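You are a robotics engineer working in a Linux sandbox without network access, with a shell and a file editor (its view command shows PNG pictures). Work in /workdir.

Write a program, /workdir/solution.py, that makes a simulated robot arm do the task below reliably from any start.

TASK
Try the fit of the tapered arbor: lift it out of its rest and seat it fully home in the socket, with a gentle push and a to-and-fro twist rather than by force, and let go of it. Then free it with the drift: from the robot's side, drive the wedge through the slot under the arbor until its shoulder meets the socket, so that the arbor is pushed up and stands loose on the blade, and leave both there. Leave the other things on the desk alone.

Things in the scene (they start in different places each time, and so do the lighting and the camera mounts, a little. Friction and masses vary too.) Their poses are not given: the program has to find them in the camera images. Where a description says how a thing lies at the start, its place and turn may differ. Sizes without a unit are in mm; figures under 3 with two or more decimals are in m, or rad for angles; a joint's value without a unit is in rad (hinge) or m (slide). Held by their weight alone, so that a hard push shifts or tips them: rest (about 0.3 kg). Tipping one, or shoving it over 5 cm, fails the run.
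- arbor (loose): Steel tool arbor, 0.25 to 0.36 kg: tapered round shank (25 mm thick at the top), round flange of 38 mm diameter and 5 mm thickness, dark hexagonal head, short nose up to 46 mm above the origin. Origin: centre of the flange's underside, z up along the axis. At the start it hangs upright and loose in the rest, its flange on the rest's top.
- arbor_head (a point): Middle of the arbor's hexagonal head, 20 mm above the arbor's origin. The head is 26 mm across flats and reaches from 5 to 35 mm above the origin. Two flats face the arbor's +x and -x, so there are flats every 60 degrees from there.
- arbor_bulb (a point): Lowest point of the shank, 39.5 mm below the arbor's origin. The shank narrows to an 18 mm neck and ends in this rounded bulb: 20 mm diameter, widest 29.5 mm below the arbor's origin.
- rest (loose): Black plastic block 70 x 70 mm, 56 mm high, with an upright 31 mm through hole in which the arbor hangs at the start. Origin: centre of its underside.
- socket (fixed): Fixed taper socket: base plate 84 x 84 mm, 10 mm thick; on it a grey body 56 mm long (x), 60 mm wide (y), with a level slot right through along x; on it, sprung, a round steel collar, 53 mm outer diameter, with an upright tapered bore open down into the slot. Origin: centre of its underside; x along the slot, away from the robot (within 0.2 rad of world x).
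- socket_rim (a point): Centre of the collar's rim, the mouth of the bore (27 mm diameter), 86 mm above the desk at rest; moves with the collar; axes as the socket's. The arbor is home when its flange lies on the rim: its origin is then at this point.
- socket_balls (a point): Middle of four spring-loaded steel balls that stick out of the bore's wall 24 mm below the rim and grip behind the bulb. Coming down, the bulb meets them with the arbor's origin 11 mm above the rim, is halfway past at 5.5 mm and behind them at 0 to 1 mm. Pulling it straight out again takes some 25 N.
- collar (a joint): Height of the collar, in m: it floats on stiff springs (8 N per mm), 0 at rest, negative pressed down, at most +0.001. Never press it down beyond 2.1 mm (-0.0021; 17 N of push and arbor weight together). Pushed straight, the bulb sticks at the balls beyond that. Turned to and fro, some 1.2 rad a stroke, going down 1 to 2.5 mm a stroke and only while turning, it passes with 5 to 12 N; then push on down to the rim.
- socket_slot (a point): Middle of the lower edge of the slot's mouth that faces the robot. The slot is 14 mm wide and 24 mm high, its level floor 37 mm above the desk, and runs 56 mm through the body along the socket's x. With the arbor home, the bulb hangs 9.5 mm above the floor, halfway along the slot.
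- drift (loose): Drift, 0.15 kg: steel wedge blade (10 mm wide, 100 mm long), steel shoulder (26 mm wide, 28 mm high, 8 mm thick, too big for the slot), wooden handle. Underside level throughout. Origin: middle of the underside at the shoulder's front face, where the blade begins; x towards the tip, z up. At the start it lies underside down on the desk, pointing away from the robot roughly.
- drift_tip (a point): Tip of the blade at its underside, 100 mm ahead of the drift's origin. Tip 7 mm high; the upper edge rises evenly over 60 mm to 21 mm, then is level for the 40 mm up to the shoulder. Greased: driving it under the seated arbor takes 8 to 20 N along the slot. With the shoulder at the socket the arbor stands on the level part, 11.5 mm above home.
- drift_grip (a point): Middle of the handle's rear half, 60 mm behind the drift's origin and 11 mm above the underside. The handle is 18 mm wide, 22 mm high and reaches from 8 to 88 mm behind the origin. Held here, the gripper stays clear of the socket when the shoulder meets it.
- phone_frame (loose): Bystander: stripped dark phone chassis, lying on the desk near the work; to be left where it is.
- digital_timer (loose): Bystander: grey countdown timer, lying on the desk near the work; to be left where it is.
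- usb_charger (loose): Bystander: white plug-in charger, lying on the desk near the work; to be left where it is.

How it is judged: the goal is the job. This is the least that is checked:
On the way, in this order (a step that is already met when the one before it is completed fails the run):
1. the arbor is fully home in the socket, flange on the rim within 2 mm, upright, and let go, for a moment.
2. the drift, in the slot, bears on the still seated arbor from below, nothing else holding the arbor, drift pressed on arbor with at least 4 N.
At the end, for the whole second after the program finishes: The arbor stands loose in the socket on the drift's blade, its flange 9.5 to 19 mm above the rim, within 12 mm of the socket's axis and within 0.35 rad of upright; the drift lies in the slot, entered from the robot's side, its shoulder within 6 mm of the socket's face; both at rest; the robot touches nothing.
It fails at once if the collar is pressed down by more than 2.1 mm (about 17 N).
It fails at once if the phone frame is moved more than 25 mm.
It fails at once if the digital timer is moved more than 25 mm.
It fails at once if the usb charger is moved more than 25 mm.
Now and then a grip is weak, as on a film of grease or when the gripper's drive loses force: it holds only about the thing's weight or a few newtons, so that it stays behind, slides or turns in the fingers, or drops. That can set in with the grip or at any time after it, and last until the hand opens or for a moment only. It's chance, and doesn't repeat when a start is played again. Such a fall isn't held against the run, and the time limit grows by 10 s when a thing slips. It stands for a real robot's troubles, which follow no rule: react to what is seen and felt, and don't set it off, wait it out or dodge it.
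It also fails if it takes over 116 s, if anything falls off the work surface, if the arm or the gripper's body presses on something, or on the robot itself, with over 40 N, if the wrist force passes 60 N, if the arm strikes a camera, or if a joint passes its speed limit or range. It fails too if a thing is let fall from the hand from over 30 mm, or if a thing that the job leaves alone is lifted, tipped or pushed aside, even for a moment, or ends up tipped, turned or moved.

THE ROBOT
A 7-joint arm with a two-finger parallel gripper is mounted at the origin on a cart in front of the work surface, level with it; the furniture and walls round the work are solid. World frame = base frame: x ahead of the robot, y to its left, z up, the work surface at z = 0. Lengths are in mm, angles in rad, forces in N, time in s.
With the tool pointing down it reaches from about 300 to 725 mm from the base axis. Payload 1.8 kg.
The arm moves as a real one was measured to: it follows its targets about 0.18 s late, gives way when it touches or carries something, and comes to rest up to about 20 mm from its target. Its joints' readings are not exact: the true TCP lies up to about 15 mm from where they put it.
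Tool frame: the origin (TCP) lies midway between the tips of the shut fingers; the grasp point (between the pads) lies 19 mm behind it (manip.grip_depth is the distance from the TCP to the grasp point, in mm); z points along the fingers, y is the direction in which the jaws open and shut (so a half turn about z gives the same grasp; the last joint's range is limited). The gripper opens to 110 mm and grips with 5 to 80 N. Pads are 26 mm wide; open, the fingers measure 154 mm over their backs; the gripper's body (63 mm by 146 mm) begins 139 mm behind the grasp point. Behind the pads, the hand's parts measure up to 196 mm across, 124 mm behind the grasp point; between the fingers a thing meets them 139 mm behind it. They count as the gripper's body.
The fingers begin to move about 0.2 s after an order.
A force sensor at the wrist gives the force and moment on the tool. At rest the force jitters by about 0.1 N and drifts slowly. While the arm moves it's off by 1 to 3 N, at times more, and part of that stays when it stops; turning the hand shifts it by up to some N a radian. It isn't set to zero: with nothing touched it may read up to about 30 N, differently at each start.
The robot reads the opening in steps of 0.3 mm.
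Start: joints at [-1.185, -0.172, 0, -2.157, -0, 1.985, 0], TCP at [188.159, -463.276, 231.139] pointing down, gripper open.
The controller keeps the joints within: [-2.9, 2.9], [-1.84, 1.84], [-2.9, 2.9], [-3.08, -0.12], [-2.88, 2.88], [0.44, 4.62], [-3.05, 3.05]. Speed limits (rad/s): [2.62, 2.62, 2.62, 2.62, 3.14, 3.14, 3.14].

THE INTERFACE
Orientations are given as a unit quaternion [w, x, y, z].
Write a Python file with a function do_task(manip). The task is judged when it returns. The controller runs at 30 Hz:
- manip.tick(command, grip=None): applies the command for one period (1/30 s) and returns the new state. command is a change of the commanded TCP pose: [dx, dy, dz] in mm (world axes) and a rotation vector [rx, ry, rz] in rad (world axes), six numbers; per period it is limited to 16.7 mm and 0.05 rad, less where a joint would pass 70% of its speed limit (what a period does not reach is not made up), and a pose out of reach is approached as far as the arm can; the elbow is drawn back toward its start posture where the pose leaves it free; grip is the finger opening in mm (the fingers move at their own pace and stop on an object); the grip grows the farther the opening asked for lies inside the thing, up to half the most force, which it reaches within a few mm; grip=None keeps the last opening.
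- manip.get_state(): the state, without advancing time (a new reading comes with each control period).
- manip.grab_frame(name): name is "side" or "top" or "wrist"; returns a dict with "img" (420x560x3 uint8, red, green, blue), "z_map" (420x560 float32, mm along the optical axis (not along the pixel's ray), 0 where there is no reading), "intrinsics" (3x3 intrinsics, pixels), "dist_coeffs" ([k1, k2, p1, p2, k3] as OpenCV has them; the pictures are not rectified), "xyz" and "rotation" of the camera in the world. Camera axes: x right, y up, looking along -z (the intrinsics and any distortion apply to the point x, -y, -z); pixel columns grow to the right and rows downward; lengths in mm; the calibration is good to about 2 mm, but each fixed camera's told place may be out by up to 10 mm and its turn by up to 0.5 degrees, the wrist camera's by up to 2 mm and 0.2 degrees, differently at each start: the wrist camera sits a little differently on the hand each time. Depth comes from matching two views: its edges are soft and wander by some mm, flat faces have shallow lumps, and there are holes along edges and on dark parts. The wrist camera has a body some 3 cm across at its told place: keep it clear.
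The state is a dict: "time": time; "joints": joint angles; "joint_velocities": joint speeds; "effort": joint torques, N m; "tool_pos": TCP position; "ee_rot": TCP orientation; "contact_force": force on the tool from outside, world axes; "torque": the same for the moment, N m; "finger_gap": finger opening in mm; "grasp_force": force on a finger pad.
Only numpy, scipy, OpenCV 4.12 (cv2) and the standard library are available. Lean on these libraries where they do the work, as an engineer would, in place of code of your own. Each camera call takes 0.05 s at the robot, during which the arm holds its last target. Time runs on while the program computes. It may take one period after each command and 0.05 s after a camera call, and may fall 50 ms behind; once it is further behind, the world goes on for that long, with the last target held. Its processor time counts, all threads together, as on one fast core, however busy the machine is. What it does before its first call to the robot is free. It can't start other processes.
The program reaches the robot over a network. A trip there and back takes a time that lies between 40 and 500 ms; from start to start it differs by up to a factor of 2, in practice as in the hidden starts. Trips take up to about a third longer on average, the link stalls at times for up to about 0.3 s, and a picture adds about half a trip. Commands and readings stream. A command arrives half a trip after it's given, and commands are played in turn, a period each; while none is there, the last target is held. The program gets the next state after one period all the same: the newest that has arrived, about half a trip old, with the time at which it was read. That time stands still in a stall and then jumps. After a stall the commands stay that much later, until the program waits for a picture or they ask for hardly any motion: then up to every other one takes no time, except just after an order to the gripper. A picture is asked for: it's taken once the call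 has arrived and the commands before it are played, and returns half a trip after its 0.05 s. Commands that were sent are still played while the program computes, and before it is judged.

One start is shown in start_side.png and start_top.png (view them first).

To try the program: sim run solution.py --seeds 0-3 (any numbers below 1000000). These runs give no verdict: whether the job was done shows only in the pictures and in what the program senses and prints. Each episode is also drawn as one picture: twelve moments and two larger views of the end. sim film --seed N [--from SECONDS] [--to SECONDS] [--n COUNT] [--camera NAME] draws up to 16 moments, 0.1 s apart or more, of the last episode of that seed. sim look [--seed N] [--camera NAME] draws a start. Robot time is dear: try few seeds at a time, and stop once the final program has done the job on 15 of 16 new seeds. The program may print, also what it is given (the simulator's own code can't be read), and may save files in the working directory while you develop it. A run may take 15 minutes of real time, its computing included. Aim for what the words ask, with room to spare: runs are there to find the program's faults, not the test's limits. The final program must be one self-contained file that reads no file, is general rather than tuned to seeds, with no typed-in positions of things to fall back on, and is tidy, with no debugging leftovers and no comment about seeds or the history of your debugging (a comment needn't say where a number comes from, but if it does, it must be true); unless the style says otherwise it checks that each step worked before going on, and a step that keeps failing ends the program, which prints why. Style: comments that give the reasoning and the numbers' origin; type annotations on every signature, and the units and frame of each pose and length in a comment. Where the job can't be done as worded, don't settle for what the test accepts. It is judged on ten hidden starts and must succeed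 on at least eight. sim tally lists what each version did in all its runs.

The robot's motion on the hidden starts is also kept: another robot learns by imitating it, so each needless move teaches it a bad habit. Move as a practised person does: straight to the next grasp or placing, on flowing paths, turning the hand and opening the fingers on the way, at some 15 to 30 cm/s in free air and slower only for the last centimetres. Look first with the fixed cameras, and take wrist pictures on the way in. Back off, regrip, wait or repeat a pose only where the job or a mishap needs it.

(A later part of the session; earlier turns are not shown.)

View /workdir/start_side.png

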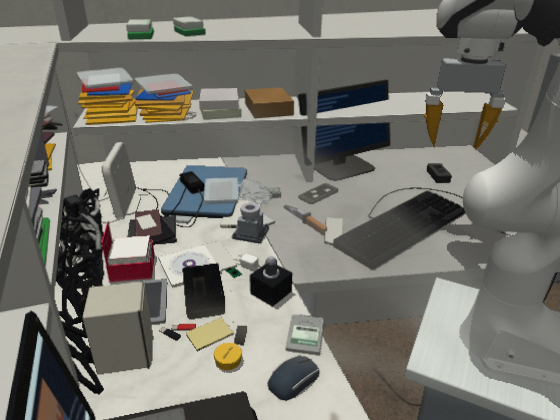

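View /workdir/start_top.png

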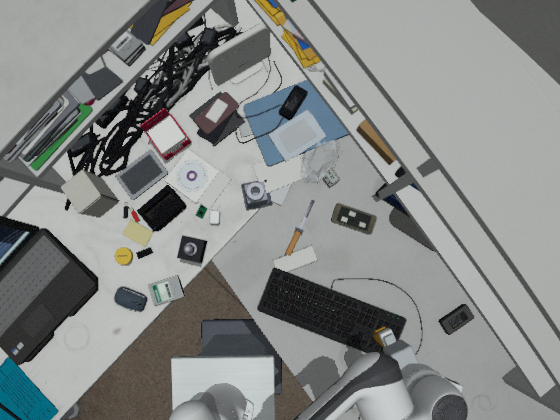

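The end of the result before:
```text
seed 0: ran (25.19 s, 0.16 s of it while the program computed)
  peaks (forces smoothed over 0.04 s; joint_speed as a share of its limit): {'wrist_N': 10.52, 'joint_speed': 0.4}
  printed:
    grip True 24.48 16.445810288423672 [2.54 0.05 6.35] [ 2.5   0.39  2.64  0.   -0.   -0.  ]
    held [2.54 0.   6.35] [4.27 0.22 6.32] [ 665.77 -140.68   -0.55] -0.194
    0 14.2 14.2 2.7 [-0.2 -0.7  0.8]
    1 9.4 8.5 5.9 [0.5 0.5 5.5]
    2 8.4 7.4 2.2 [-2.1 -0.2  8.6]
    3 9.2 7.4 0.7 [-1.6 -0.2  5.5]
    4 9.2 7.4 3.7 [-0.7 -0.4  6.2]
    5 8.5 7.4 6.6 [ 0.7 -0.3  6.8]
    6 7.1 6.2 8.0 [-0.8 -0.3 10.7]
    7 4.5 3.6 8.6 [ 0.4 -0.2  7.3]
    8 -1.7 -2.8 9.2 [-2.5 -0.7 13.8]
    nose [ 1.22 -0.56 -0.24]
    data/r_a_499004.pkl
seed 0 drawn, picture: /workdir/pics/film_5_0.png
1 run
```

```bash
cd /workdir; python3 dev/pl.py data/r_a_499004.pkl 10.5 24.5
```

View /workdir/pics/p.png

View /workdir/pics/film_5_0.png

```text
[('top', np.float64(0.4)), ('wrist', np.float64(3.9)), ('wrist', np.float64(8.2)), ('wrist', np.float64(22.5)), ('wrist', np.float64(23.2))]
```

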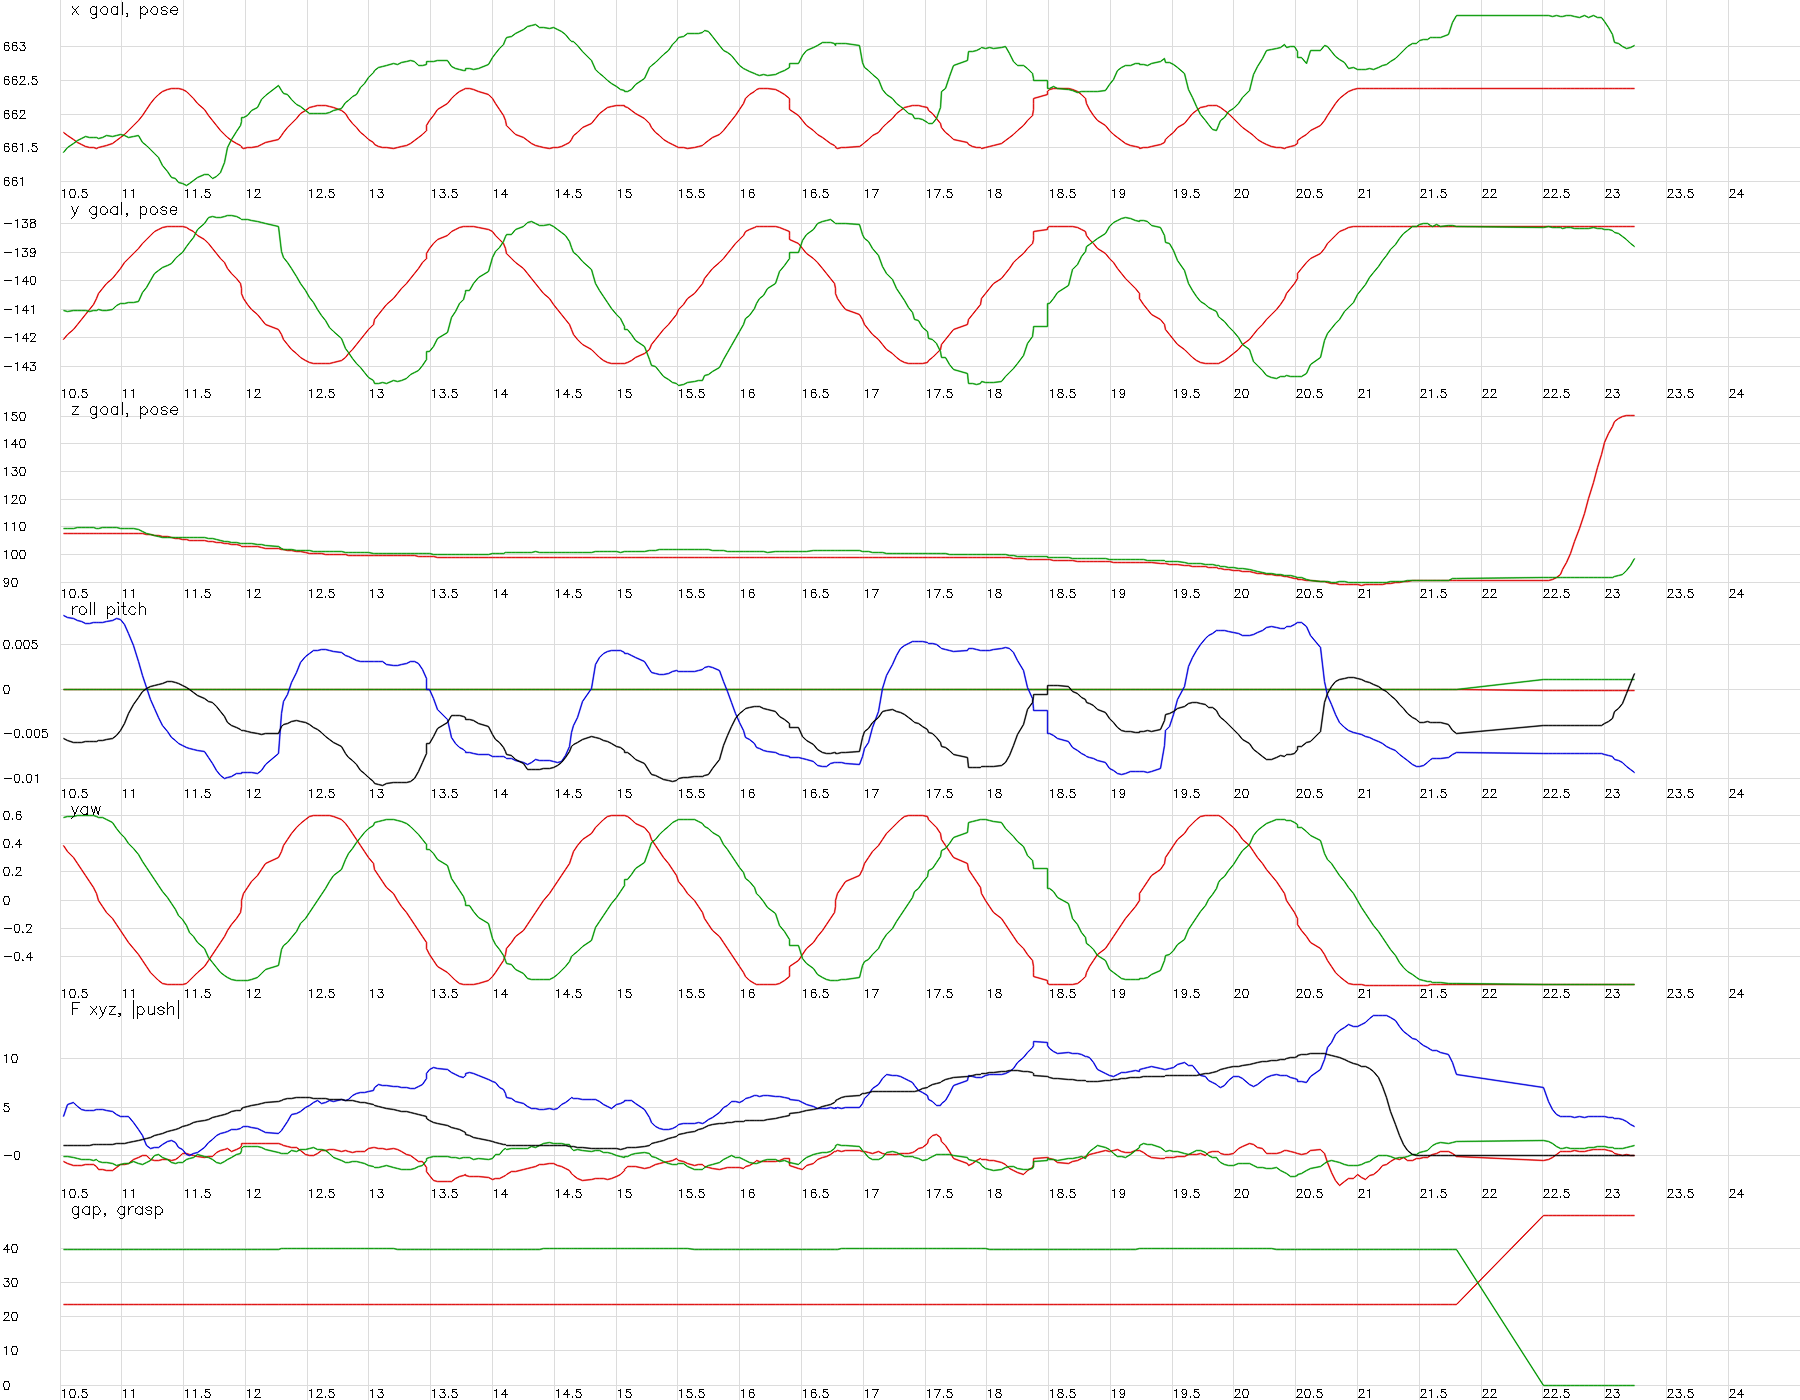

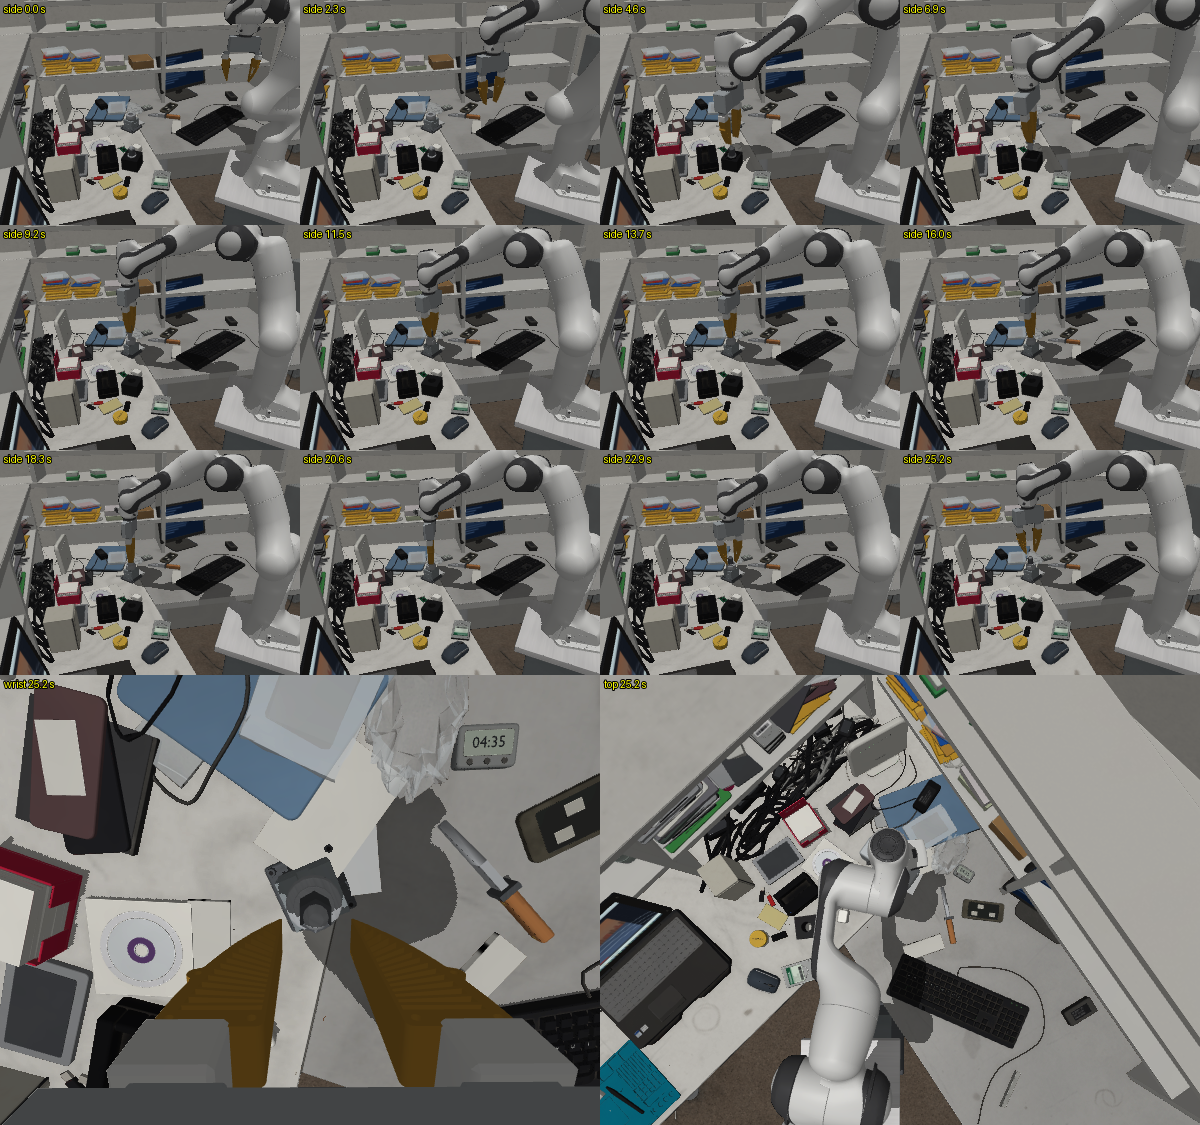

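```bash
cd /workdir; python3 - <<'E'
import sys;sys.path.insert(0,'dev')
from lib import *
log,fr=pickle.load(open('data/r_a_499004.pkl','rb'))
for l in log[::2]:
    t=l['time']
    if 4.6<t<11.3 or 18.6<t<22.7: print('%.2f'%t,l['goal'][0],l['pose'][0],'F',l['F'],'trim',l['trim']*[1,1,1,1e3,1e3,1e3],'%.1f %.1f'%(l['finger_gap'],l['push'][2]))
ims=[]
for n,i,f in fr[1:]:
    v=view(f);ims.append(draw(v,[],v.hand.p,100,600))
sheet(ims,'pics/m.png',2)
E
```

View /workdir/pics/m.png

```text
4.65 [512.8  129.78  85.68] [511.27 126.41 128.87] F [  6.94  15.29 -26.16] trim [-2.15 -1.61  2.35 -6.19  0.72  3.39] 56.1 0.0
4.70 [512.92 129.93  79.04] [511.52 126.32 128.36] F [  6.86  14.95 -25.78] trim [-2.18 -1.61  2.35 -6.33  0.72  3.39] 56.1 0.0
4.73 [512.98 130.    73.6 ] [511.65 126.31 128.03] F [  6.84  14.79 -25.27] trim [-2.19 -1.61  2.35 -6.4   0.72  3.39] 56.1 0.0
4.80 [513.01 130.03  69.57] [512.04 126.32 125.54] F [  6.89  14.61 -25.05] trim [-2.19 -1.61  2.35 -6.41  0.72  3.39] 56.1 0.0
4.92 [513.02 130.04  66.97] [512.05 126.68 116.92] F [  6.92  14.51 -25.17] trim [-2.19 -1.61  2.35 -6.41  0.74  3.39] 56.1 0.0
4.98 [513.02 130.04  65.56] [511.95 127.16 110.03] F [  7.11  14.89 -25.35] trim [-2.19 -1.6   2.35 -6.41  0.79  3.39] 56.1 0.0
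5.02 [513.02 130.04  64.99] [511.79 127.64 102.14] F [  7.44  14.96 -25.48] trim [-2.19 -1.58  2.35 -6.41  0.89  3.39] 56.1 0.0
5.08 [513.02 130.04  64.85] [511.64 127.86  97.96] F [  7.35  14.66 -25.85] trim [-2.18 -1.55  2.35 -6.41  1.04  3.39] 56.1 0.0
5.17 [513.02 130.04  64.85] [511.28 128.13  89.66] F [  6.73  14.8  -26.46] trim [-2.17 -1.53  2.35 -6.4   1.13  3.39] 56.1 0.0
5.23 [513.02 130.04  64.85] [510.59 128.62  79.95] F [  6.39  14.46 -27.05] trim [-2.17 -1.53  2.35 -6.4   1.13  3.39] 56.1 0.0
5.31 [513.02 130.04  64.85] [510.02 129.04  72.89] F [  6.66  14.16 -27.04] trim [-2.17 -1.53  2.35 -6.4   1.13  3.39] 56.1 0.0
5.39 [513.02 130.04  64.85] [509.92 129.19  67.37] F [  6.91  14.67 -26.78] trim [-2.17 -1.53  2.35 -6.4   1.13  3.39] 56.1 0.0
5.45 [513.02 130.04  64.85] [510.06 129.17  64.59] F [  6.79  15.09 -26.77] trim [-2.17 -1.53  2.35 -6.4   1.13  3.39] 56.1 0.0
5.49 [513.02 130.04  64.85] [510.14 129.18  63.67] F [  6.68  15.02 -26.52] trim [-2.17 -1.53  2.35 -6.4   1.13  3.39] 56.1 0.0
5.58 [513.02 130.04  64.85] [510.28 129.1   62.62] F [  6.8   14.76 -26.2 ] trim [-2.17 -1.53  2.35 -6.4   1.13  3.39] 56.1 0.0
5.64 [513.02 130.04  64.85] [510.4  129.03  62.41] F [  6.93  14.88 -26.09] trim [-2.17 -1.53  2.35 -6.4   1.13  3.39] 56.1 0.0
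5.69 [513.02 130.04  64.85] [510.47 129.03  62.35] F [  6.91  15.03 -26.04] trim [-2.17 -1.53  2.35 -6.4   1.13  3.39] 55.3 0.0
5.76 [513.02 130.04  64.85] [510.53 129.01  62.27] F [  6.92  14.97 -25.93] trim [-2.17 -1.53  2.35 -6.4   1.13  3.39] 39.0 0.0
5.84 [513.02 130.04  64.86] [510.52 129.65  62.21] F [  7.33  14.47 -25.97] trim [-2.06 -1.51  2.46 -6.31  1.07  3.22] 23.7 0.0
5.88 [513.02 130.04  65.17] [510.52 129.71  62.13] F [  7.15  14.49 -25.16] trim [-1.84 -1.48  2.7  -6.15  0.93  2.73] 23.7 0.0
5.92 [513.02 130.04  66.44] [510.52 129.7   62.14] F [  6.36  15.07 -23.92] trim [-1.62 -1.45  2.94 -5.97  0.79  2.19] 23.7 0.0
6.05 [513.02 130.04  69.57] [510.54 129.71  62.16] F [  6.22  15.32 -23.88] trim [-1.4  -1.42  3.17 -5.8   0.65  1.63] 23.7 0.0
6.12 [513.02 130.04  75.38] [510.54 129.72  62.17] F [  6.36  15.41 -24.32] trim [-1.19 -1.4   3.41 -5.6   0.52  1.05] 23.7 0.0
6.18 [513.02 130.04  84.35] [510.53 129.72  62.19] F [  6.45  15.37 -24.61] trim [-0.97 -1.37  3.64 -5.4   0.4   0.46] 23.7 0.0
6.23 [513.03 130.02  96.49] [510.56 129.71  62.2 ] F [  6.46  15.41 -24.72] trim [-0.75 -1.34  3.87 -5.18  0.27 -0.13] 23.7 0.0
6.30 [513.09 129.92 111.31] [510.66 129.73  62.34] F [  6.44  15.39 -25.81] trim [-0.54 -1.31  4.09 -4.96  0.17 -0.74] 23.7 0.0
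6.39 [513.42 129.32 127.97] [510.71 129.64  62.41] F [  6.56  15.35 -27.95] trim [-0.34 -1.28  4.31 -4.71  0.09 -1.38] 23.7 0.0
6.45 [515.42 125.78 145.  ] [510.9  129.28  62.7 ] F [  6.76  15.29 -29.27] trim [-0.18 -1.23  4.48 -4.45  0.07 -1.94] 23.7 0.0
6.52 [522.55 113.1  154.51] [510.83 128.68  63.68] F [  6.57  15.12 -29.76] trim [-0.04 -1.15  4.58 -4.18  0.01 -2.33] 23.7 0.0
6.58 [531.28  97.61 156.77] [511.04 128.34  65.8 ] F [  6.09  14.77 -30.19] trim [ 0.05 -1.08  4.59 -3.97 -0.14 -2.52] 23.7 0.0
6.64 [540.08  81.98 157.29] [511.87 128.38  70.2 ] F [  6.07  14.67 -30.49] trim [ 0.08 -1.04  4.59 -3.83 -0.3  -2.57] 23.7 0.0
6.71 [548.88  66.34 157.24] [512.88 128.49  77.18] F [  6.67  14.78 -30.49] trim [ 0.09 -1.02  4.59 -3.74 -0.45 -2.57] 23.7 0.0
6.78 [557.68  50.7  156.95] [514.05 128.64  88.73] F [  7.29  14.8  -30.35] trim [ 0.09 -1.02  4.59 -3.68 -0.6  -2.57] 23.7 0.0
6.83 [566.49  35.07 156.55] [515.07 128.57 102.46] F [  7.19  14.72 -30.7 ] trim [ 0.09 -1.02  4.59 -3.63 -0.76 -2.57] 23.7 0.0
6.88 [575.29  19.43 156.09] [515.48 128.41 108.35] F [  7.2   14.71 -30.45] trim [ 0.09 -1.02  4.59 -3.57 -0.94 -2.57] 23.7 0.0
6.94 [584.09   3.8  155.6 ] [517.2  126.57 125.6 ] F [  6.76  15.83 -29.17] trim [ 0.09 -1.02  4.59 -3.5  -1.11 -2.57] 23.7 0.0
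7.05 [592.89 -11.83 155.1 ] [525.64 114.44 151.59] F [  5.84  17.16 -27.74] trim [ 0.09 -1.02  4.59 -3.42 -1.19 -2.57] 23.7 0.0
7.12 [601.64 -27.38 154.59] [533.54 101.74 161.85] F [  6.02  17.   -26.45] trim [ 0.09 -1.02  4.57 -3.35 -1.17 -2.57] 23.7 0.0
7.17 [610.11 -42.42 154.09] [541.62  85.71 167.26] F [  6.71  16.9  -26.02] trim [ 0.09 -1.02  4.54 -3.29 -1.09 -2.57] 23.7 0.0
7.24 [617.89 -56.23 153.63] [548.2   70.01 168.88] F [  6.6   16.68 -26.62] trim [ 0.09 -1.02  4.5  -3.23 -0.98 -2.57] 23.7 0.0
7.32 [624.54 -68.05 153.23] [556.39  49.19 168.02] F [  6.52  15.64 -28.19] trim [ 0.09 -1.02  4.47 -3.18 -0.86 -2.57] 23.7 0.0
7.39 [629.73 -77.27 152.92] [563.85  31.3  165.86] F [  7.2   15.06 -28.76] trim [ 0.09 -1.02  4.43 -3.13 -0.75 -2.57] 23.7 0.0
7.46 [633.34 -83.68 152.71] [572.65  12.25 163.03] F [  6.73  15.16 -28.17] trim [ 0.09 -1.02  4.4  -3.08 -0.67 -2.57] 23.7 0.0
7.52 [635.49 -87.5  152.58] [579.74  -1.77 161.02] F [  6.25  15.64 -28.72] trim [ 0.09 -1.02  4.36 -3.02 -0.59 -2.57] 23.7 0.0
7.58 [636.51 -89.32 152.52] [588.07 -16.97 159.28] F [  7.    15.47 -29.53] trim [ 0.09 -1.02  4.33 -2.95 -0.53 -2.57] 23.7 0.0
7.59 [636.85 -89.91 152.5 ] [592.27 -24.29 158.63] F [  7.7   15.05 -29.94] trim [ 0.09 -1.02  4.3  -2.88 -0.46 -2.57] 23.7 0.0
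7.66 [636.9 -90.  152.5] [597.53 -33.31 157.99] F [  7.31  15.07 -30.23] trim [ 0.09 -1.02  4.26 -2.81 -0.39 -2.57] 23.7 0.0
8.28 [636.91 -90.02 150.66] [638.95 -96.67 150.76] F [-0.24  0.05  0.27] trim [-0.06 -0.71  4.26 -2.42 -0.16 -2.57] 23.7 0.0
8.33 [636.99 -90.19 150.67] [638.98 -96.62 151.04] F [-0.12  0.08  0.78] trim [-0.23 -0.4   4.23 -2.05  0.05 -2.59] 23.7 0.0
8.38 [637.24 -90.72 150.69] [638.96 -96.6  151.17] F [-0.06  0.08  0.99] trim [-0.39 -0.09  4.19 -1.7   0.24 -2.6 ] 23.7 0.0
8.48 [637.77 -91.82 150.75] [639.01 -96.62 151.45] F [-0.11  0.01  1.  ] trim [-0.55  0.22  4.14 -1.34  0.43 -2.61] 23.7 0.0
8.57 [638.65 -93.67 150.84] [639.11 -96.62 151.68] F [-0.11  0.12  0.88] trim [-0.72  0.54  4.06 -0.99  0.62 -2.62] 23.7 0.0
8.64 [639.93 -96.34 150.98] [639.13 -96.64 151.71] F [-0.09  0.14  0.91] trim [-0.9   0.85  3.98 -0.63  0.82 -2.62] 23.7 0.0
8.69 [641.56 -99.75 151.15] [639.08 -96.59 151.67] F [-0.12  0.07  0.84] trim [-1.07  1.16  3.9  -0.28  1.01 -2.62] 23.7 0.0
8.76 [ 643.47 -103.75  151.35] [639.01 -96.52 151.65] F [-0.09  0.12  0.86] trim [-1.22  1.47  3.82  0.06  1.18 -2.62] 23.7 0.0
8.83 [ 645.55 -108.09  151.57] [638.97 -96.38 151.65] F [0.06 0.24 0.93] trim [-1.35  1.78  3.75  0.39  1.34 -2.62] 23.7 0.0
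8.90 [ 647.7  -112.59  151.8 ] [638.91 -96.22 151.64] F [-0.02  0.27  0.77] trim [-1.42  2.08  3.68  0.7   1.48 -2.62] 23.7 0.0
8.97 [ 649.86 -117.1   152.02] [638.86 -96.22 151.75] F [-0.29  0.23  0.67] trim [-1.43  2.22  3.62  0.98  1.59 -2.62] 23.7 0.0
9.03 [ 652.02 -121.62  152.25] [638.89 -96.21 152.  ] F [-0.41 -0.03  0.98] trim [-1.43  2.22  3.55  1.23  1.66 -2.62] 23.7 0.0
9.10 [ 654.18 -126.14  152.46] [639.19 -96.4  152.42] F [-0.49 -0.05  1.14] trim [-1.43  2.22  3.48  1.43  1.7  -2.62] 23.7 0.0
9.17 [ 656.34 -130.66  152.65] [639.95 -97.45 152.98] F [-0.44  0.37  1.02] trim [-1.43  2.22  3.39  1.61  1.7  -2.62] 23.7 0.0
9.23 [ 658.5  -135.18  152.73] [640.97 -99.72 153.45] F [-0.16  0.51  0.8 ] trim [-1.43  2.22  3.3   1.75  1.7  -2.62] 23.7 0.0
9.30 [ 660.63 -139.64  152.09] [ 642.32 -103.25  153.88] F [0.04 0.59 0.66] trim [-1.43  2.22  3.21  1.88  1.7  -2.62] 23.7 0.0
9.37 [ 661.56 -141.61  147.84] [ 643.9  -107.76  154.22] F [0.06 0.52 0.53] trim [-1.43  2.22  3.11  2.    1.7  -2.62] 23.7 0.0
9.42 [ 661.71 -141.94  142.84] [ 645.63 -112.83  154.35] F [-0.25  0.27  0.82] trim [-1.43  2.22  3.02  2.12  1.7  -2.62] 23.7 0.0
9.45 [ 661.79 -142.11  137.83] [ 647.03 -116.83  154.42] F [-0.3   0.22  1.4 ] trim [-1.43  2.22  2.93  2.23  1.7  -2.62] 23.7 0.0
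9.54 [ 661.85 -142.25  132.82] [ 648.75 -121.54  154.49] F [-0.18  0.22  1.3 ] trim [-1.43  2.22  2.85  2.33  1.7  -2.62] 23.7 0.0
9.61 [ 661.9  -142.39  127.84] [ 650.71 -126.78  154.41] F [-0.    0.1   0.65] trim [-1.43  2.22  2.77  2.44  1.7  -2.62] 23.7 0.0
9.70 [ 661.96 -142.51  123.02] [ 653.58 -133.54  154.33] F [ 0.47 -0.35  1.04] trim [-1.43  2.22  2.7   2.55  1.7  -2.62] 23.7 0.0
9.77 [ 662.01 -142.63  118.59] [ 656.25 -138.05  153.93] F [ 0.32 -0.4   1.51] trim [-1.43  2.22  2.63  2.66  1.7  -2.62] 23.7 0.0
9.83 [ 662.05 -142.72  114.8 ] [ 658.08 -141.67  152.07] F [ 0.32 -0.24  1.61] trim [-1.43  2.22  2.61  2.75  1.78 -2.62] 23.7 0.0
9.88 [ 662.08 -142.8   111.85] [ 658.35 -143.41  149.55] F [ 0.29 -0.45  1.86] trim [-1.43  2.27  2.61  2.79  1.89 -2.62] 23.7 0.0
9.93 [ 662.1  -142.85  109.79] [ 658.5  -144.49  145.55] F [-0.32 -0.57  1.21] trim [-1.35  2.37  2.61  2.79  1.95 -2.62] 23.7 0.0
9.99 [ 662.11 -142.89  108.57] [ 658.87 -144.6   142.74] F [-0.75 -0.42  0.67] trim [-1.22  2.47  2.61  2.79  1.98 -2.62] 23.7 0.0
10.10 [ 662.12 -142.9   107.99] [ 659.67 -144.14  137.8 ] F [-0.75  0.29  0.31] trim [-1.12  2.55  2.61  2.75  2.01 -2.62] 23.7 0.0
10.15 [ 662.12 -142.91  107.8 ] [ 660.78 -142.59  129.02] F [-0.02  0.43  0.16] trim [-1.07  2.56  2.61  2.59  2.03 -2.62] 23.7 0.0
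10.21 [ 662.12 -142.91  107.77] [ 661.05 -142.02  125.63] F [0.21 0.38 0.35] trim [-1.03  2.55  2.61  2.34  2.07 -2.62] 23.7 0.0
10.28 [ 662.11 -142.89  107.77] [ 661.28 -141.31  120.39] F [-0.58  0.68  0.6 ] trim [-1.03  2.55  2.61  2.34  2.07 -2.62] 23.7 -0.3
10.35 [ 662.06 -142.79  107.77] [ 661.27 -141.02  115.17] F [-0.69 -0.01  0.59] trim [-1.03  2.55  2.61  2.34  2.07 -2.62] 23.7 -0.5
10.43 [ 661.94 -142.57  107.77] [ 661.2  -141.08  111.  ] F [-0.2  -0.57  0.18] trim [-1.03  2.55  2.61  2.34  2.07 -2.62] 23.7 -0.8
10.49 [ 661.8  -142.25  107.77] [ 661.39 -141.08  109.18] F [-0.35 -0.19  2.55] trim [-1.03  2.55  2.61  2.34  2.07 -2.62] 23.7 -1.0
10.56 [ 661.68 -141.91  107.77] [ 661.5  -141.07  109.53] F [-0.87 -0.1   5.32] trim [-1.03  2.55  2.61  2.34  2.07 -2.62] 23.7 -1.1
10.64 [ 661.59 -141.55  107.77] [ 661.61 -141.06  109.64] F [-1.03 -0.3   5.1 ] trim [-1.03  2.55  2.61  2.34  2.07 -2.62] 23.7 -1.0
10.71 [ 661.53 -141.19  107.77] [ 661.67 -141.05  109.64] F [-0.93 -0.4   4.67] trim [-1.03  2.55  2.61  2.34  2.07 -2.62] 23.7 -1.1
10.78 [ 661.5  -140.82  107.77] [ 661.66 -141.04  109.63] F [-0.91 -0.48  4.68] trim [-1.03  2.55  2.61  2.34  2.07 -2.62] 23.7 -1.1
10.81 [ 661.5  -140.46  107.77] [ 661.64 -141.03  109.61] F [-1.39 -0.59  4.77] trim [-1.03  2.55  2.61  2.34  2.07 -2.62] 23.7 -1.1
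10.88 [ 661.54 -140.09  107.77] [ 661.69 -141.03  109.65] F [-1.58 -0.76  4.63] trim [-1.03  2.55  2.61  2.34  2.07 -2.62] 23.7 -1.2
10.96 [ 661.6  -139.73  107.77] [ 661.68 -140.89  109.63] F [-1.24 -0.99  4.29] trim [-1.03  2.55  2.61  2.34  2.07 -2.62] 23.7 -1.2
11.03 [ 661.7  -139.38  107.77] [ 661.68 -140.79  109.61] F [-0.97 -0.81  4.  ] trim [-1.03  2.55  2.61  2.34  2.07 -2.62] 23.7 -1.3
11.09 [ 661.83 -139.04  107.77] [ 661.67 -140.76  109.44] F [-0.38 -0.57  3.43] trim [-1.03  2.55  2.61  2.34  2.07 -2.62] 23.7 -1.4
11.17 [ 661.98 -138.7   107.57] [ 661.59 -140.4   108.33] F [ 0.01 -0.95  2.1 ] trim [-1.03  2.55  2.61  2.34  2.07 -2.62] 23.7 -1.6
11.23 [ 662.16 -138.4   107.17] [ 661.48 -140.01  107.21] F [-0.39 -0.48  0.79] trim [-1.03  2.55  2.61  2.34  2.07 -2.62] 23.7 -1.9
18.69 [ 662.36 -138.1    97.69] [ 662.35 -139.61   98.69] F [-0.64 -0.27 10.56] trim [-1.03  2.55  2.61  2.34  2.07 -2.62] 23.7 -7.9
18.77 [ 662.3  -138.19   97.55] [ 662.34 -139.15   98.54] F [-0.32 -0.14 10.43] trim [-1.03  2.55  2.61  2.34  2.07 -2.62] 23.7 -7.8
18.81 [ 662.16 -138.4    97.49] [ 662.33 -138.81   98.52] F [-0.14  0.01 10.24] trim [-1.03  2.55  2.61  2.34  2.07 -2.62] 23.7 -7.7
18.87 [ 661.98 -138.7    97.49] [ 662.33 -138.62   98.52] F [0.21 0.72 9.61] trim [-1.03  2.55  2.61  2.34  2.07 -2.62] 23.7 -7.7
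18.96 [ 661.83 -139.04   97.49] [ 662.35 -138.35   98.5 ] F [0.49 0.89 8.5 ] trim [-1.03  2.55  2.61  2.34  2.07 -2.62] 23.7 -7.7
19.02 [ 661.7  -139.38   97.23] [ 662.51 -137.97   98.21] F [0.55 0.2  8.15] trim [-1.03  2.55  2.61  2.34  2.07 -2.62] 23.7 -7.9
19.09 [ 661.6  -139.73   97.17] [ 662.69 -137.83   98.15] F [ 0.43 -0.09  8.64] trim [-1.03  2.55  2.61  2.34  2.07 -2.62] 23.7 -7.9
19.17 [ 661.54 -140.09   97.15] [ 662.72 -137.82   98.13] F [0.36 0.14 8.73] trim [-1.03  2.55  2.61  2.34  2.07 -2.62] 23.7 -8.0
19.23 [ 661.5  -140.46   97.14] [ 662.75 -137.91   98.13] F [0.56 0.79 8.74] trim [-1.03  2.55  2.61  2.34  2.07 -2.62] 23.7 -8.1
19.27 [ 661.5  -140.82   97.13] [ 662.73 -137.9    98.11] F [0.35 1.28 9.03] trim [-1.03  2.55  2.61  2.34  2.07 -2.62] 23.7 -8.1
19.33 [ 661.53 -141.19   97.01] [ 662.74 -138.06   97.98] F [-0.17  1.17  9.21] trim [-1.03  2.55  2.61  2.34  2.07 -2.62] 23.7 -8.2
19.44 [ 661.59 -141.55   96.75] [ 662.82 -138.42   97.73] F [-0.25  0.53  8.89] trim [-1.03  2.55  2.61  2.34  2.07 -2.62] 23.7 -8.2
19.48 [ 661.68 -141.91   96.58] [ 662.76 -138.7    97.57] F [-0.21  0.48  8.98] trim [-1.03  2.55  2.61  2.34  2.07 -2.62] 23.7 -8.3
19.54 [ 661.8  -142.25   96.36] [ 662.68 -139.29   97.35] F [-0.14  0.39  9.42] trim [-1.03  2.55  2.61  2.34  2.07 -2.62] 23.7 -8.3
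19.63 [ 661.94 -142.57   96.02] [ 662.36 -140.11   96.96] F [0.14 0.1  9.34] trim [-1.03  2.55  2.61  2.34  2.07 -2.62] 23.7 -8.3
19.70 [ 662.06 -142.79   95.74] [ 662.11 -140.56   96.74] F [0.07 0.56 8.84] trim [-1.03  2.55  2.61  2.34  2.07 -2.62] 23.7 -8.3
19.77 [ 662.11 -142.89   95.56] [ 661.9  -140.82   96.56] F [0.03 0.36 8.17] trim [-1.03  2.55  2.61  2.34  2.07 -2.62] 23.7 -8.4
19.82 [ 662.12 -142.91   95.38] [ 661.77 -141.02   96.38] F [ 0.4  -0.17  7.53] trim [-1.03  2.55  2.61  2.34  2.07 -2.62] 23.7 -8.6
19.88 [ 662.11 -142.89   95.03] [ 661.83 -141.27   95.95] F [ 0.45 -0.51  7.1 ] trim [-1.03  2.55  2.61  2.34  2.07 -2.62] 23.7 -8.8
19.93 [ 662.06 -142.79   94.72] [ 661.95 -141.43   95.71] F [ 0.07 -0.94  7.29] trim [-1.03  2.55  2.61  2.34  2.07 -2.62] 23.7 -9.0
20.00 [ 661.94 -142.57   94.32] [ 662.08 -141.79   95.3 ] F [ 0.27 -1.    8.16] trim [-1.03  2.55  2.61  2.34  2.07 -2.62] 23.7 -9.2
20.07 [ 661.8  -142.25   93.92] [ 662.24 -142.25   94.88] F [ 0.97 -0.85  7.98] trim [-1.03  2.55  2.61  2.34  2.07 -2.62] 23.7 -9.3
20.16 [ 661.68 -141.91   93.52] [ 662.59 -142.83   94.18] F [ 1.16 -0.98  7.11] trim [-1.03  2.55  2.61  2.34  2.07 -2.62] 23.7 -9.5
20.23 [ 661.59 -141.55   93.12] [ 662.82 -143.16   93.61] F [ 0.71 -1.24  7.72] trim [-1.03  2.55  2.61  2.34  2.07 -2.62] 23.7 -9.7
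20.30 [ 661.53 -141.19   92.72] [ 662.96 -143.41   93.1 ] F [ 0.2  -1.32  8.25] trim [-1.03  2.55  2.61  2.34  2.07 -2.62] 23.7 -9.8
20.38 [ 661.5  -140.82   92.32] [ 662.98 -143.36   92.69] F [ 0.34 -1.5   8.23] trim [-1.03  2.55  2.61  2.34  2.07 -2.62] 23.7 -9.9
20.43 [ 661.5  -140.46   91.92] [ 662.99 -143.34   92.39] F [ 0.5  -1.88  8.25] trim [-1.03  2.55  2.61  2.34  2.07 -2.62] 23.7 -10.0
20.49 [ 661.54 -140.09   91.52] [ 662.99 -143.35   92.15] F [ 0.35 -2.14  7.99] trim [-1.03  2.55  2.61  2.34  2.07 -2.62] 23.7 -10.2
20.52 [ 661.6  -139.73   91.12] [ 662.83 -143.36   91.58] F [ 0.21 -1.96  7.7 ] trim [-1.03  2.55  2.61  2.34  2.07 -2.62] 23.7 -10.3
20.58 [ 661.7  -139.38   90.72] [ 662.75 -143.25   91.1 ] F [ 0.25 -1.58  7.55] trim [-1.03  2.55  2.61  2.34  2.07 -2.62] 23.7 -10.5
20.70 [ 661.83 -139.04   90.32] [ 662.94 -142.68   90.33] F [ 0.64 -1.15  8.92] trim [-1.03  2.55  2.61  2.34  2.07 -2.62] 23.7 -10.6
20.76 [ 661.98 -138.7    89.92] [ 662.99 -141.86   90.13] F [-0.73 -0.64 11.12] trim [-1.03  2.55  2.61  2.34  2.07 -2.62] 23.7 -10.5
20.82 [ 662.16 -138.4    89.52] [ 662.85 -141.52   90.08] F [-2.62 -0.62 12.47] trim [-1.03  2.55  2.61  2.34  2.07 -2.62] 23.7 -10.3
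20.89 [ 662.3  -138.19   89.16] [ 662.76 -141.09   90.17] F [-2.7  -0.88 13.28] trim [-1.03  2.55  2.61  2.34  2.07 -2.62] 23.7 -9.9
20.97 [ 662.36 -138.1    89.08] [ 662.68 -140.76   90.08] F [-2.36 -0.99 13.36] trim [-1.03  2.55  2.61  2.34  2.07 -2.62] 23.7 -9.6
21.03 [ 662.38 -138.09   89.02] [ 662.65 -140.31   90.02] F [-2.24 -0.96 13.53] trim [-1.03  2.55  2.61  2.34  2.07 -2.62] 23.7 -9.2
21.10 [ 662.38 -138.09   89.03] [ 662.67 -139.89   90.01] F [-2.11 -0.59 14.14] trim [-1.03  2.55  2.61  2.34  2.07 -2.62] 23.7 -9.0
21.17 [ 662.38 -138.09   89.14] [ 662.69 -139.5    90.05] F [-1.57  0.04 14.47] trim [-1.03  2.55  2.61  2.34  2.07 -2.62] 23.7 -8.1
21.23 [ 662.38 -138.09   89.39] [ 662.73 -139.12   90.09] F [-0.92  0.04 14.53] trim [-1.03  2.55  2.61  2.34  2.07 -2.62] 23.7 -6.0
21.31 [ 662.38 -138.09   89.82] [ 662.83 -138.73   90.25] F [-0.31 -0.25 13.95] trim [-1.03  2.55  2.61  2.34  2.07 -2.62] 23.7 -3.2
21.38 [ 662.38 -138.09   90.25] [ 662.94 -138.36   90.41] F [-0.24 -0.17 12.86] trim [-1.03  2.55  2.61  2.34  2.07 -2.62] 23.7 -1.1
21.44 [ 662.38 -138.09   90.51] [ 663.03 -138.1    90.52] F [-0.48  0.12 12.11] trim [-1.03  2.55  2.61  2.34  2.07 -2.62] 23.7 -0.2
21.50 [ 662.38 -138.09   90.62] [ 663.09 -138.03   90.6 ] F [-0.33  0.31 11.7 ] trim [-1.03  2.55  2.61  2.34  2.07 -2.62] 23.7 -0.0
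21.57 [ 662.38 -138.09   90.62] [ 663.1  -137.99   90.58] F [-0.19  0.48 11.22] trim [-1.03  2.55  2.61  2.34  2.07 -2.62] 23.7 0.0
21.61 [ 662.38 -138.09   90.62] [ 663.14 -138.08   90.63] F [ 0.16  1.02 10.84] trim [-1.03  2.55  2.61  2.34  2.07 -2.62] 23.7 0.0
21.68 [ 662.38 -138.09   90.62] [ 663.13 -138.09   90.61] F [ 0.41  1.32 10.7 ] trim [-1.03  2.55  2.61  2.34  2.07 -2.62] 23.7 0.0
21.77 [ 662.38 -138.09   90.62] [ 663.36 -138.08   91.22] F [0.18 1.33 9.6 ] trim [-1.03  2.55  2.61  2.34  2.07 -2.62] 23.7 0.0
22.51 [ 662.38 -138.09   90.48] [ 663.45 -138.14   91.61] F [-0.46  1.52  6.99] trim [-1.06  2.56  2.57  2.64  2.07 -2.74] 50.0 0.0
22.57 [ 662.38 -138.09   90.92] [ 663.44 -138.12   91.59] F [-0.15  1.24  4.73] trim [-1.14  2.56  2.49  3.25  2.09 -2.96] 50.0 0.0
22.64 [ 662.38 -138.09   92.74] [ 663.44 -138.14   91.57] F [0.47 0.79 4.04] trim [-1.21  2.56  2.42  3.86  2.11 -3.19] 50.0 0.0
22.69 [ 662.38 -138.09   97.07] [ 663.46 -138.13   91.6 ] F [0.42 0.8  4.06] trim [-1.29  2.57  2.34  4.47  2.12 -3.41] 50.0 0.0
```

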